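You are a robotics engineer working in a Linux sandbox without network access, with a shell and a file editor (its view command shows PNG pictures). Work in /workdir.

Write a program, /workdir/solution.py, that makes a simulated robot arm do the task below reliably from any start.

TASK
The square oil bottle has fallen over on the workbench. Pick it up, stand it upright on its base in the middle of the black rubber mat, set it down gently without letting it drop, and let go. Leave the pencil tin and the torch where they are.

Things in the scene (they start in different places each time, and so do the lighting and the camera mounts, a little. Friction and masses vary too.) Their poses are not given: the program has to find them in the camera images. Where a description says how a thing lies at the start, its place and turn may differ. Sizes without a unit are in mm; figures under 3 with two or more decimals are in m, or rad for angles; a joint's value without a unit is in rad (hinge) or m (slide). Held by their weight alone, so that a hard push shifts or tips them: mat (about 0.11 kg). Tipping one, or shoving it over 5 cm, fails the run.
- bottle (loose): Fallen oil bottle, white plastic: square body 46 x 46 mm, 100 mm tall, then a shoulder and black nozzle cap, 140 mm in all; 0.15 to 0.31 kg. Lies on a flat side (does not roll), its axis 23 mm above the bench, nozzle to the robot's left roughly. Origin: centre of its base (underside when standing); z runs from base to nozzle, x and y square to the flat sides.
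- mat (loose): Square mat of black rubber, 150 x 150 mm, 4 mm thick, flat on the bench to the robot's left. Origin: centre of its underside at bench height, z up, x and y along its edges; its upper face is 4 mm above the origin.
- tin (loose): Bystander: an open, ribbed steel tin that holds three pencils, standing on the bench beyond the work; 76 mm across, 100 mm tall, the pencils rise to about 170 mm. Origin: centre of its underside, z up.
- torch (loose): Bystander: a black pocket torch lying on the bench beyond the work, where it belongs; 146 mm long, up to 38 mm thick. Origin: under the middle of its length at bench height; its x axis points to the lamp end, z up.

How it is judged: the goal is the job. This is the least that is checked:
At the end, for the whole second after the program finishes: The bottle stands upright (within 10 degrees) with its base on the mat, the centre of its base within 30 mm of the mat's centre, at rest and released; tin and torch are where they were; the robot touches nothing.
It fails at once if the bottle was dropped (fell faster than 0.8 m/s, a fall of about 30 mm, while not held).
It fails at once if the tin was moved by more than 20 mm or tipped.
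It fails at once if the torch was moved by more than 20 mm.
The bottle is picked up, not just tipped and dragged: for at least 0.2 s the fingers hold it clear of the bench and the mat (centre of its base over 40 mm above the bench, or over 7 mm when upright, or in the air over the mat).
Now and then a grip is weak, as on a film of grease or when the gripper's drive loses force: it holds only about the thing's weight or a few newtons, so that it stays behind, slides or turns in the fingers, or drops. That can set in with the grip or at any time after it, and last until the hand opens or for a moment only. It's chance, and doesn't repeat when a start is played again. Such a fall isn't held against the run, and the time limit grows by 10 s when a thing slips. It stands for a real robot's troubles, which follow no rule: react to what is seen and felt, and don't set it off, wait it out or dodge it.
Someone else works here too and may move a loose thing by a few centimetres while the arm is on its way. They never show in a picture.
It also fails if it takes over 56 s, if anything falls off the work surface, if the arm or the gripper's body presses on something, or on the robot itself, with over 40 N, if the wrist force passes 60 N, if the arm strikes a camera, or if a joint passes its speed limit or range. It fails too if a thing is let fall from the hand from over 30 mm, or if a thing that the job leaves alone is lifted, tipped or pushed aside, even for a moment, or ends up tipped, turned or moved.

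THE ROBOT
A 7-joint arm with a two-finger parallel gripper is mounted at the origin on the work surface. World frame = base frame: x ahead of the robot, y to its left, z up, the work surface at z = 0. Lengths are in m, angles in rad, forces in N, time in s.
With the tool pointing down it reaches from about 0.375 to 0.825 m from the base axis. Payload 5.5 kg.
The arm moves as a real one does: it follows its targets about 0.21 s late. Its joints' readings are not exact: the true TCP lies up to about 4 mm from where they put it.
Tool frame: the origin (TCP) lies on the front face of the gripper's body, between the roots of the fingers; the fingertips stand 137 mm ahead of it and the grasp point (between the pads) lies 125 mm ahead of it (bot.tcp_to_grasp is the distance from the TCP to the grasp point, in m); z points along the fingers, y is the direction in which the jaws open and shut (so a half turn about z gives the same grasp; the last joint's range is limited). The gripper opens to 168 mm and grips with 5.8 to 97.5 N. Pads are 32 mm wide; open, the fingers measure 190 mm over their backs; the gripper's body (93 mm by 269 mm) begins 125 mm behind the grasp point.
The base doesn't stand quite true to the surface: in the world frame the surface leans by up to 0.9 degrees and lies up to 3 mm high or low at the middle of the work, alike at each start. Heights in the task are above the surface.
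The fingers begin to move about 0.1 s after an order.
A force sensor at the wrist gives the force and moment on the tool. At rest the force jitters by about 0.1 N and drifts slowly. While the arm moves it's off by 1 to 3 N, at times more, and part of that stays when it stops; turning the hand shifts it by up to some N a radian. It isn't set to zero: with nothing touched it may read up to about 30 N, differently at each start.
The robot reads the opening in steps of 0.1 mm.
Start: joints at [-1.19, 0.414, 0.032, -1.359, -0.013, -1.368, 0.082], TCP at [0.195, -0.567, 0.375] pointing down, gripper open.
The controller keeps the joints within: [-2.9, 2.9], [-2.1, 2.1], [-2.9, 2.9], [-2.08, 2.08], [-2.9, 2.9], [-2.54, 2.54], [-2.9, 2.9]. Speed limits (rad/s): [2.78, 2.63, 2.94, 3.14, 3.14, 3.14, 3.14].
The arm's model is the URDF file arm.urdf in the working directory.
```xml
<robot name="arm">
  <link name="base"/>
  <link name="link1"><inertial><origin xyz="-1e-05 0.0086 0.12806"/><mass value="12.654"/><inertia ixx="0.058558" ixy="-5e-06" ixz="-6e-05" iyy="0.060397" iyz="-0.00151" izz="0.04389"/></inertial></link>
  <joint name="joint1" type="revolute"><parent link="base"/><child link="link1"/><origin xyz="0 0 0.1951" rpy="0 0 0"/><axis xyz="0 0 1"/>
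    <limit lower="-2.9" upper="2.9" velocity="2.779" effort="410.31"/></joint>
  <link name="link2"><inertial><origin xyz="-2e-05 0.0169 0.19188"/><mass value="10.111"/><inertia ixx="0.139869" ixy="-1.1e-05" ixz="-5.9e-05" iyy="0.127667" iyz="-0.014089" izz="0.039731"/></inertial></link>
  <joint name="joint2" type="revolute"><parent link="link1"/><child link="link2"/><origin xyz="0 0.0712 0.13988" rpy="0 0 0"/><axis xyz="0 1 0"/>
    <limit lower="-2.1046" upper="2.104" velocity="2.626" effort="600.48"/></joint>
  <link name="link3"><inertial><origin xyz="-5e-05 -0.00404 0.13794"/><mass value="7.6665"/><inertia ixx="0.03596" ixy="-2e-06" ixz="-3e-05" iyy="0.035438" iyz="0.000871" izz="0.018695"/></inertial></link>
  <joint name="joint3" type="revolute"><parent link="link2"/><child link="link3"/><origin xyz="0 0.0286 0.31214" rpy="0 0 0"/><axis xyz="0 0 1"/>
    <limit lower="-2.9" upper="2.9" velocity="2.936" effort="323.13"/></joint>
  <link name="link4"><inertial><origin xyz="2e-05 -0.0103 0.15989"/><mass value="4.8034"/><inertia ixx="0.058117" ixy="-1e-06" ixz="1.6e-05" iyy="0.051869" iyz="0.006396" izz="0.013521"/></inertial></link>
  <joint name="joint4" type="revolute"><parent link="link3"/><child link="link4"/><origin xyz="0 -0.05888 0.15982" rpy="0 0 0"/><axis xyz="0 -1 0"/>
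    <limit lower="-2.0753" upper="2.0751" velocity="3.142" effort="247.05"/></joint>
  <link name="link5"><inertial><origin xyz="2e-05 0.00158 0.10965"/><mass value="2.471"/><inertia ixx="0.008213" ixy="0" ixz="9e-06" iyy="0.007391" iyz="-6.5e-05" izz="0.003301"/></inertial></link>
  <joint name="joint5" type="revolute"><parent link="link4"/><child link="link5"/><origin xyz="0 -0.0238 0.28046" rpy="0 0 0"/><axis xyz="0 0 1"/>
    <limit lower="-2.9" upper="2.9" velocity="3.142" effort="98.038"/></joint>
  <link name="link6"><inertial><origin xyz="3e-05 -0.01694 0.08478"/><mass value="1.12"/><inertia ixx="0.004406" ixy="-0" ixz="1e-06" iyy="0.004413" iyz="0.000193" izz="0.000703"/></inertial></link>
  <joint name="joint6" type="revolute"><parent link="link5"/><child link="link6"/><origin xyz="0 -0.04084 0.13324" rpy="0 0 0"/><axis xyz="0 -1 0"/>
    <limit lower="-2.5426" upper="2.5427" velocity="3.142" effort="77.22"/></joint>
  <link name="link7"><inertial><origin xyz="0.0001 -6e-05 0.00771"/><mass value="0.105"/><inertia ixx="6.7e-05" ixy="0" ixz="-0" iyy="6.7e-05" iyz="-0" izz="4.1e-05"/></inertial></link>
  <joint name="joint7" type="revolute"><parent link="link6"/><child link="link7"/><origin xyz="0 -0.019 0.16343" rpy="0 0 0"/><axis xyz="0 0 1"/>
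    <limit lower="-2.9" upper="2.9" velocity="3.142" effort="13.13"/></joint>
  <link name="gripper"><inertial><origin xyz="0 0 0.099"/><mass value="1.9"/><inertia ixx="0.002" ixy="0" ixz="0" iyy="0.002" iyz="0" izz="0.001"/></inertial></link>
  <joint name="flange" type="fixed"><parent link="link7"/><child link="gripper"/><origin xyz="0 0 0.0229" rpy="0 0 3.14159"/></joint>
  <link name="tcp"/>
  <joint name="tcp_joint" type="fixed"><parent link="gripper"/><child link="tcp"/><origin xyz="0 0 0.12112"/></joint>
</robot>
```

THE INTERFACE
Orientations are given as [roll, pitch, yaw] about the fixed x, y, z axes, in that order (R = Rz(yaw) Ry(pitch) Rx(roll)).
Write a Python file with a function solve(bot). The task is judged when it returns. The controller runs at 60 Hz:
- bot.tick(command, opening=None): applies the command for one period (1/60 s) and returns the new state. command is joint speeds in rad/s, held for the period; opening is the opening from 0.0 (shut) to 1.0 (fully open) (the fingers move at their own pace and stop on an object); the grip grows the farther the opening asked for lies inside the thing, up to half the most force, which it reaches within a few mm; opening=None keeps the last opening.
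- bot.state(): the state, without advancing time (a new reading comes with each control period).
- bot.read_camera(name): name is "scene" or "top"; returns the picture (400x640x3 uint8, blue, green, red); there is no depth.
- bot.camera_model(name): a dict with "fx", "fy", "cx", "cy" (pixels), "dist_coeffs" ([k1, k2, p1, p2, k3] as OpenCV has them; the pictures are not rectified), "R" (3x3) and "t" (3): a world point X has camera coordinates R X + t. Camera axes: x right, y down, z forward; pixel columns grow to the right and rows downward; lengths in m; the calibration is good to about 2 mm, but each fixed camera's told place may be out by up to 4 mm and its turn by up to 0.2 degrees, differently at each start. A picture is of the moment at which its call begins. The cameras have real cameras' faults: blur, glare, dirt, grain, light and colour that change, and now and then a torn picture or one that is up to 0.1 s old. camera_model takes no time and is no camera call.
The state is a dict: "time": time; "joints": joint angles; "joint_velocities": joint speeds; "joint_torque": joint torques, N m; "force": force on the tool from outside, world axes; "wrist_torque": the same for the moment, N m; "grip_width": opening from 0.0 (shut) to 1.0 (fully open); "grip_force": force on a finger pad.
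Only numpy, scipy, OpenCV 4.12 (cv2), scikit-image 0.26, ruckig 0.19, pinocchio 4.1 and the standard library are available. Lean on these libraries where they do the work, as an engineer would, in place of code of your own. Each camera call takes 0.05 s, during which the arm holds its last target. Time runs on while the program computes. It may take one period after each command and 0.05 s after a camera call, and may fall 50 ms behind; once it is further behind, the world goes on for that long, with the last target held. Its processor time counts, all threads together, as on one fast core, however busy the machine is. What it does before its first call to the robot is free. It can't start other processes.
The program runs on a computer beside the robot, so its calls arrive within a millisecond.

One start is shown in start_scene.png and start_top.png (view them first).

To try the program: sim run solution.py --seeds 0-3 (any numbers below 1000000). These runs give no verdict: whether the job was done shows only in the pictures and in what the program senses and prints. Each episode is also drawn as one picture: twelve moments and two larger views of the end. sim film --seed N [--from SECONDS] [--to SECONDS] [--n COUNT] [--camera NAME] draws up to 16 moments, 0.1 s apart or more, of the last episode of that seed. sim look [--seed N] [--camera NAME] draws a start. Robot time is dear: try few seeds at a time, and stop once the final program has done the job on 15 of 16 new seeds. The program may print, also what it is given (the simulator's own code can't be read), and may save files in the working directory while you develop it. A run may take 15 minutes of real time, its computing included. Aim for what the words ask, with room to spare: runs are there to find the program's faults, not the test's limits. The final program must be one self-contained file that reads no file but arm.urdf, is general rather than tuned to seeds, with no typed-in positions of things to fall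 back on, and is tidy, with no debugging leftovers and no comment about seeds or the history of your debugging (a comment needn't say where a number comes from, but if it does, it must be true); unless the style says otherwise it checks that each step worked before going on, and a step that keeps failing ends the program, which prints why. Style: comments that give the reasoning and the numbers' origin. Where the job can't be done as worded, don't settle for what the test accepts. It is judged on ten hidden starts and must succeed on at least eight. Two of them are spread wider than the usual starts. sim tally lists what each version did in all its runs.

View /workdir/start_scene.png

View /workdir/start_top.png

```bash
cd /workdir; ls -la; cat arm.urdf | head -5; sim --help; nproc; python -V
```

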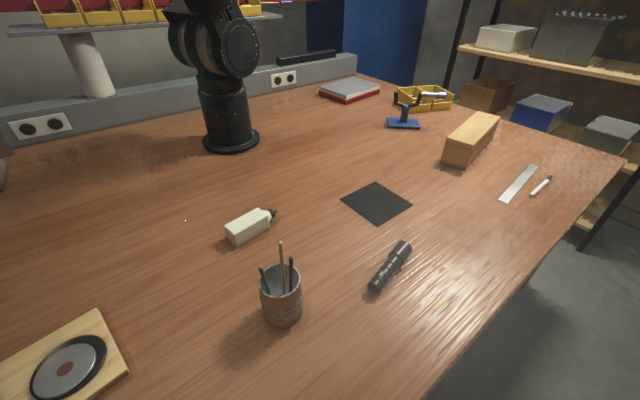

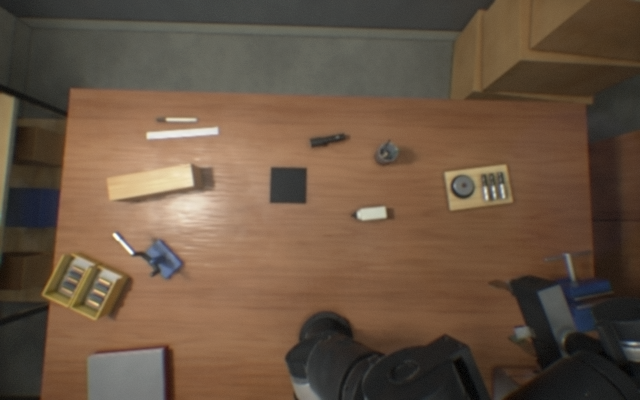

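```text
total 628
drwxr-xr-x  3 agent agent   4096 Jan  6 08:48 .
drwxr-xr-x 23 root  root    4096 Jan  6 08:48 ..
-rw-r--r--  1 agent agent   3487 Jan  1  1970 arm.urdf
drwxr-xr-x  2 agent agent   4096 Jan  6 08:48 pics
-rw-r--r--  1 agent agent 315577 Jan  1  1970 start_scene.png
-rw-r--r--  1 agent agent 305944 Jan  1  1970 start_top.png
<robot name="arm">
  <link name="base"/>
  <link name="link1"><inertial><origin xyz="-1e-05 0.0086 0.12806"/><mass value="12.654"/><inertia ixx="0.058558" ixy="-5e-06" ixz="-6e-05" iyy="0.060397" iyz="-0.00151" izz="0.04389"/></inertial></link>
  <joint name="joint1" type="revolute"><parent link="base"/><child link="link1"/><origin xyz="0 0 0.1951" rpy="0 0 0"/><axis xyz="0 0 1"/>
    <limit lower="-2.9" upper="2.9" velocity="2.779" effort="410.31"/></joint>
usage: sim [-h] {run,look,film,tally} ...

positional arguments:
  {run,look,film,tally}

options:
  -h, --help            show this help message and exit
4
Python 3.13.15
```

```bash
cd /workdir; sim run --help; sim look --help; sim film --help; sim tally; ls pics; sim look --seed 1; ls pics
```

```text
usage: sim run [-h] [--seeds SEEDS] [--film] program

positional arguments:
  program

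options:
  -h, --help     show this help message and exit
  --seeds SEEDS
  --film
usage: sim look [-h] [--seed SEED] [--camera CAMERA]

options:
  -h, --help       show this help message and exit
  --seed SEED
  --camera CAMERA
usage: sim film [-h] [--seed SEED] [--from START] [--to STOP] [--n N]
                [--camera CAMERA]

options:
  -h, --help       show this help message and exit
  --seed SEED
  --from START
  --to STOP
  --n N
  --camera CAMERA
no runs yet
picture: /workdir/pics/look_1.png
look_1.png
```

View /workdir/pics/look_1.png

```bash
cd /workdir; mkdir -p dev data; cat > dev/grab.py <<'E'
import numpy as np, cv2, pickle, time
def solve(bot):
    d={'cam':{n:bot.camera_model(n) for n in('scene','top')},'st':bot.state()}
    d['img']={n:[bot.read_camera(n) for _ in range(3)] for n in('scene','top')}
    print(d['cam'],d['st'],bot.tcp_to_grasp,[a for a in dir(bot) if a[0]!='_'])
    pickle.dump(d,open('data/g_%d.pkl'%(time.time()*1000),'wb'))
E
sim run dev/grab.py --seeds 0-3; ls data pics; sim tally
```

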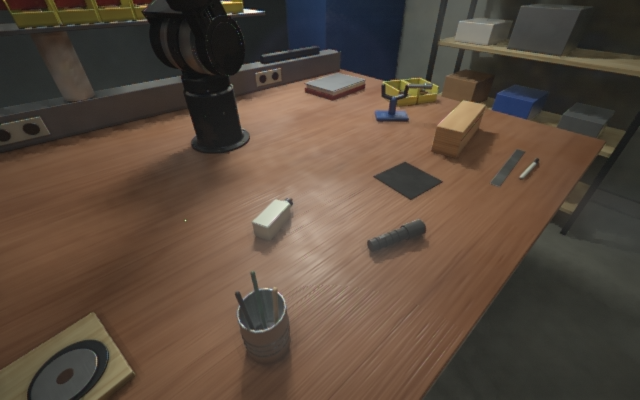

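```text
seed 0: ran (1.6 s)
  peaks (forces smoothed over 0.04 s; joint_speed as a share of its limit): {'wrist_N': 0.12, 'joint_speed': 0.0}
  printed:
    {'scene': {'fx': 293.47222222222223, 'fy': 293.47222222222223, 'cx': 327.0388888888889, 'cy': 193.57222222222222, 'dist_coeffs': array([0., 0., 0., 0., 0.]), 'R': array([[ 0.65357482,  0.75679815, -0.00982464],
           [ 0.48123862, -0.42554904, -0.76636637],
           [-0.58416551,  0.49614976, -0.64232863]]), 't': array([-0.38784234, -0.23394897,  1.13071846])}, 'top': {'fx': 293.4666666666667, 'fy': 293.4666666666667, 'cx': 327.0333333333333, 'cy': 193.56666666666666, 'dist_coeffs': array([0., 0., 0., 0., 0.]), 'R': array([[-0.0059145 , -0.99984216,  0.01675311],
           [-0.99723742,  0.00465692, -0.07413392],
           [ 0.0740442 , -0.01714529, -0.99710756]]), 't': array([0.01121538, 0.58079712, 1.14440958])}} {'time': 0.0, 'joints': array([-1.19051127,  0.41456851,  0.0321559 , -1.35975109, -0.01312749,
           -1.36840102,  0.08150783]), 'joint_velocities': array([-2.56669534e-03, -1.09438985e-03, -2.09735686e-03, -8.07980180e-06,
            1.21865108e-03,  3.61610523e-03,  4.30618049e-04]), 'joint_torque': array([ 7.19032401e-01, -9.07225029e+01, -3.49769464e+00,  2.88139647e+01,
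           -1.68824597e+00, -1.25276539e-01,  1.06037284e-02]), 'force': array([  6.12410735,  11.98767372, -20.09320431]), 'wrist_torque': array([ 0.39233257, -0.01840624,  0.10716293]), 'grip_force': 0.0, 'grip_width': 1.0} 0.1254 ['Unreachable', 'camera_model', 'read_camera', 'state', 'tcp_to_grasp', 'tick']
seed 1: ran (1.6 s)
  peaks (forces smoothed over 0.04 s; joint_speed as a share of its limit): {'wrist_N': 0.12, 'joint_speed': 0.0}
  printed:
    {'scene': {'fx': 293.47222222222223, 'fy': 293.47222222222223, 'cx': 327.0388888888889, 'cy': 193.57222222222222, 'dist_coeffs': array([0., 0., 0., 0., 0.]), 'R': array([[ 0.67656341,  0.73637065, -0.00449668],
           [ 0.44045438, -0.40955974, -0.79891223],
           [-0.59013718,  0.5385342 , -0.60143081]]), 't': array([-0.4066727 , -0.20745148,  1.12168486])}, 'top': {'fx': 293.4666666666667, 'fy': 293.4666666666667, 'cx': 327.0333333333333, 'cy': 193.56666666666666, 'dist_coeffs': array([0., 0., 0., 0., 0.]), 'R': array([[-0.02019128, -0.9997067 ,  0.01337287],
           [-0.99628921,  0.01899934, -0.08394547],
           [ 0.08366678, -0.01501821, -0.99638061]]), 't': array([0.03181148, 0.57830247, 1.16258483])}} {'time': 0.0, 'joints': array([-1.19050631,  0.41457306,  0.03214898, -1.35975603, -0.01312609,
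           -1.3683879 ,  0.08149803]), 'joint_velocities': array([-0.00219792, -0.00015784,  0.00271397,  0.00217355,  0.00153521,
            0.0017019 ,  0.00115311]), 'joint_torque': array([ 7.20588857e-01, -9.07109214e+01, -3.49212698e+00,  2.88277512e+01,
           -1.67792931e+00, -1.20828427e-01,  1.04223931e-02]), 'force': array([  1.84515329, -11.27338176,  -5.17712733]), 'wrist_torque': array([ 0.02972571, -0.01188877,  0.02429422]), 'grip_force': 0.0, 'grip_width': 1.0} 0.1254 ['Unreachable', 'camera_model', 'read_camera', 'state', 'tcp_to_grasp', 'tick']
seed 2: ran (1.6 s)
  peaks (forces smoothed over 0.04 s; joint_speed as a share of its limit): {'wrist_N': 0.12, 'joint_speed': 0.0}
  printed:
    {'scene': {'fx': 293.47222222222223, 'fy': 293.47222222222223, 'cx': 327.0388888888889, 'cy': 193.57222222222222, 'dist_coeffs': array([0., 0., 0., 0., 0.]), 'R': array([[ 0.64266352,  0.76549512, -0.03163568],
           [ 0.4742684 , -0.42991754, -0.76827104],
           [-0.60170847,  0.47873597, -0.63934247]]), 't': array([-0.37814176, -0.24442164,  1.14272005])}, 'top': {'fx': 293.4666666666667, 'fy': 293.4666666666667, 'cx': 327.0333333333333, 'cy': 193.56666666666666, 'dist_coeffs': array([0., 0., 0., 0., 0.]), 'R': array([[ 0.01497115, -0.99905529,  0.04079694],
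           [-0.99681232, -0.01811044, -0.07769943],
           [ 0.07836487, -0.03950365, -0.99614176]]), 't': array([-4.83718814e-04,  5.82630822e-01,  1.16851438e+00])}} {'time': 0.0, 'joints': array([-1.19049963,  0.41457323,  0.03215217, -1.35975156, -0.01313149,
           -1.36838392,  0.08150133]), 'joint_velocities': array([ 0.00152716,  0.00084833,  0.00150246, -0.00184657,  0.0012239 ,
            0.00041515,  0.00037357]), 'joint_torque': array([ 7.18823466e-01, -9.07215519e+01, -3.50943647e+00,  2.88138384e+01,
           -1.68507309e+00, -1.24490518e-01, -1.92350894e-03]), 'force': array([ -0.45594237,  -4.42314754, -17.20224379]), 'wrist_torque': array([ 0.09889611, -0.25615817,  0.0622735 ]), 'grip_force': 0.0, 'grip_width': 1.0} 0.1254 ['Unreachable', 'camera_model', 'read_camera', 'state', 'tcp_to_grasp', 'tick']
seed 3: ran (1.6 s)
  peaks (forces smoothed over 0.04 s; joint_speed as a share of its limit): {'wrist_N': 0.12, 'joint_speed': 0.0}
  printed:
    {'scene': {'fx': 293.47222222222223, 'fy': 293.47222222222223, 'cx': 327.0388888888889, 'cy': 193.57222222222222, 'dist_coeffs': array([0., 0., 0., 0., 0.]), 'R': array([[ 0.65039374,  0.7594101 , -0.01686104],
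           [ 0.47391138, -0.42302686, -0.77230582],
           [-0.59362951,  0.49431223, -0.63502711]]), 't': array([-0.38327676, -0.24439485,  1.14548997])}, 'top': {'fx': 293.4666666666667, 'fy': 293.4666666666667, 'cx': 327.0333333333333, 'cy': 193.56666666666666, 'dist_coeffs': array([0., 0., 0., 0., 0.]), 'R': array([[ 0.02333009, -0.99971819,  0.00438705],
           [-0.99852905, -0.02351673, -0.04885395],
           [ 0.04894336, -0.00324083, -0.9987963 ]]), 't': array([0.02228121, 0.56181583, 1.18492683])}} {'time': 0.0, 'joints': array([-1.19050444,  0.41457234,  0.03214721, -1.35975212, -0.01311942,
           -1.36839051,  0.0815029 ]), 'joint_velocities': array([ 2.10803990e-04,  1.34604388e-03, -5.06492300e-04, -1.25940841e-03,
            2.12155420e-06, -1.74672124e-03,  4.47059806e-05]), 'joint_torque': array([ 7.30581721e-01, -9.07166062e+01, -3.50338989e+00,  2.88032616e+01,
           -1.68537419e+00, -1.17768317e-01,  1.28395044e-02]), 'force': array([ 5.61117956, -0.11376802,  0.34586769]), 'wrist_torque': array([-0.00600689, -0.07479324,  0.04171552]), 'grip_force': 0.0, 'grip_width': 1.0} 0.1254 ['Unreachable', 'camera_model', 'read_camera', 'state', 'tcp_to_grasp', 'tick']
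4 run
data:
g_1799225397114.pkl
g_1799225397494.pkl
g_1799225397601.pkl
g_1799225398044.pkl

pics:
look_1.png
version 1, dev/grab.py: 4 runs, on seeds 0-3; peak wrist force 0 N, highest fall 0 mm, largest shift of a thing to be left alone 0 mm
The program as it stands hasn't run.
```

```bash
cd /workdir; mkdir -p looks; for s in $(seq 0 23); do for c in top scene; do sim look --seed $s --camera $c >/tmp/o; cp $(awk '{print $2}' /tmp/o) looks/${c}_$s.png; done; done; cat /tmp/o; python - <<'E'
import cv2,numpy as np
T=[cv2.imread(f'looks/top_{s}.png')[70:290,200:480] for s in range(24)]
cv2.imwrite('pics/m_top.png',np.vstack([np.hstack(T[i:i+6]) for i in range(0,24,6)]))
T=[cv2.imread(f'looks/scene_{s}.png')[110:390,150:500] for s in range(20)]
cv2.imwrite('pics/m_scene.png',np.vstack([np.hstack(T[i:i+5]) for i in range(0,20,5)]))
E
sim tally
```

View /workdir/pics/m_top.png

View /workdir/pics/m_scene.png

```text
picture: /workdir/pics/look_49.png
version 1, dev/grab.py: 4 runs, on seeds 0-3; peak wrist force 0 N, highest fall 0 mm, largest shift of a thing to be left alone 0 mm
The program as it stands hasn't run.
```

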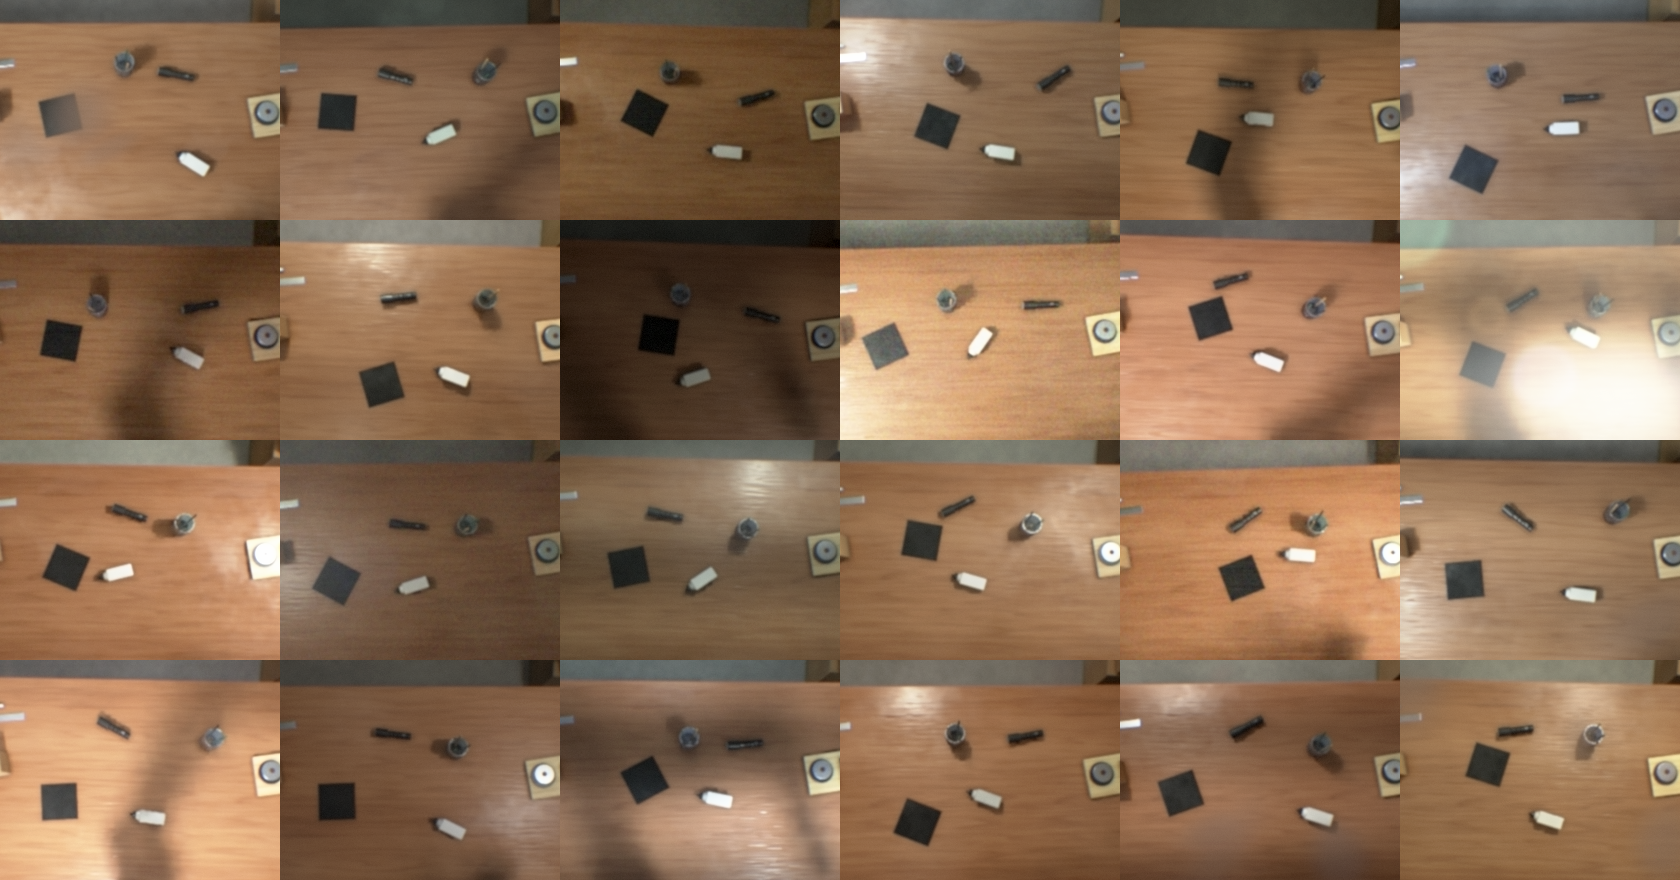

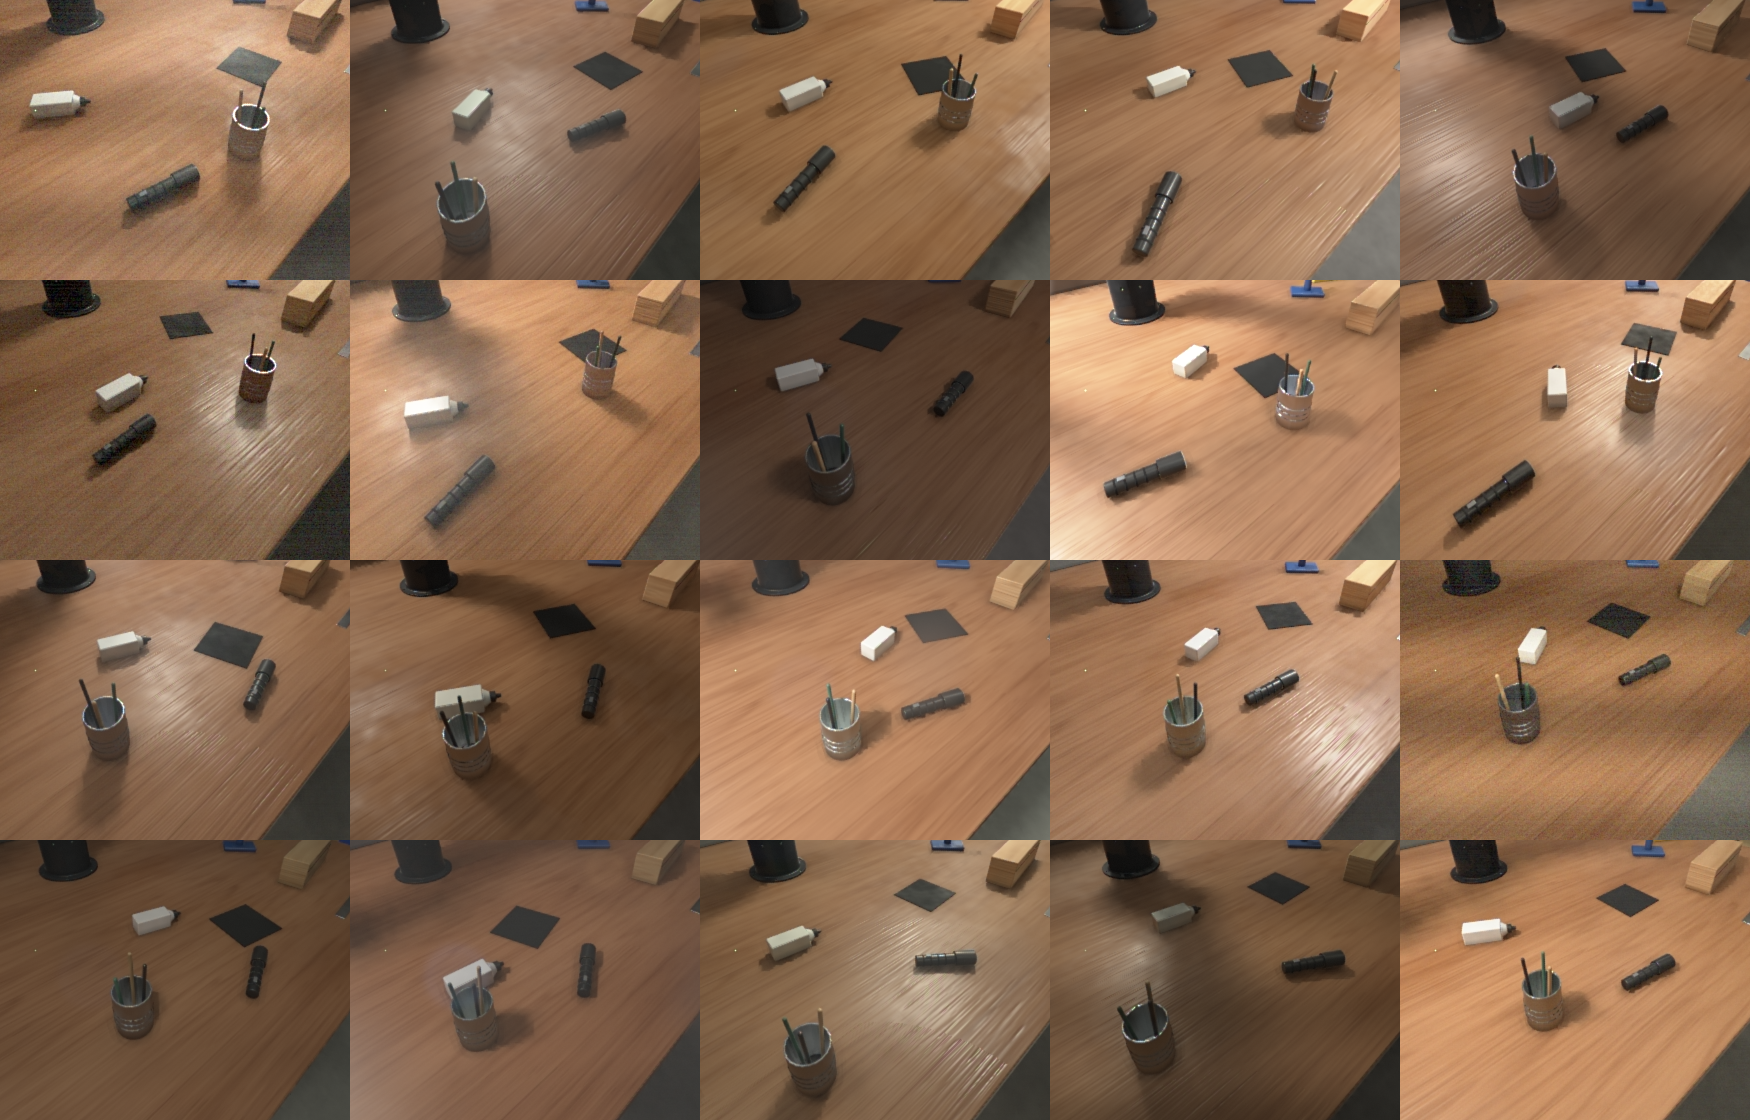

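```bash
cd /workdir; (for s in $(seq 24 79); do for c in top scene; do sim look --seed $s --camera $c >/tmp/o; cp $(awk '{print $2}' /tmp/o) looks/${c}_$s.png; done; done; rm pics/look_*) ; python - <<'E'
import cv2,numpy as np,pickle,glob
D=[pickle.load(open(f,'rb')) for f in sorted(glob.glob('data/g_*'))]
for d in D:
  for n in d['cam']:
    c=d['cam'][n]; print(n,-c['R'].T@c['t'])
rows=[]
for i,(x,y) in zip((0,2,3),((170,185),(220,175),(235,160))):
  a=np.mean(D[i]['img']['scene'],0).astype(np.uint8)[y:y+60,x:x+80]
  rows.append(cv2.resize(a,None,fx=7,fy=7,interpolation=cv2.INTER_CUBIC))
r2=[]
for i,(x,y) in zip((0,2,3),((355,205),(330,195),(320,195))):
  a=np.mean(D[i]['img']['top'],0).astype(np.uint8)[y:y+60,x:x+80]
  r2.append(cv2.resize(a,None,fx=7,fy=7,interpolation=cv2.INTER_CUBIC))
cv2.imwrite('pics/z.png',np.vstack([np.hstack(rows),np.hstack(r2)]))
for i in range(4):
  for n in('top','scene'):
    I=np.float32(D[i]['img'][n]); print(i,n,np.abs(I[0]-I[1]).mean(),I.mean((1,2,3)),np.abs(I[0]-cv2.imread(f'looks/{n}_{i}.png')).mean())
E
```

View /workdir/pics/z.png

```text
scene [ 1.02846072 -0.3895676   0.50705164]
top [0.4795291  0.03827473 1.20649745]
scene [ 1.04652371 -0.36267667  0.53084461]
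top [0.48921034 0.05622902 1.20929579]
scene [ 1.026596   -0.36704409  0.54319181]
top [0.49452207 0.02813012 1.18396832]
scene [ 1.04509895 -0.37855104  0.53220717]
top [0.50247531 0.03932715 1.21084971]
0 top 3.274341 [73.63898 70.63758 68.92565] 29.974312
0 scene 2.157617 [75.12425  74.77772  75.549934] 36.71204
1 top 9.697312 [51.369972 60.88823  63.683304] 30.564512
1 scene 1.989319 [92.488144 91.73583  92.532104] 32.226837
2 top 1.4242201 [ 99.62548   99.632774 109.63752 ] 40.786335
2 scene 10.502435 [105.63133 107.24059 102.83276] 27.62812
3 top 1.6358607 [92.97725 92.79848 97.00027] 9.039133
3 scene 3.6557708 [103.97753  100.43976  106.015366] 0.0
```

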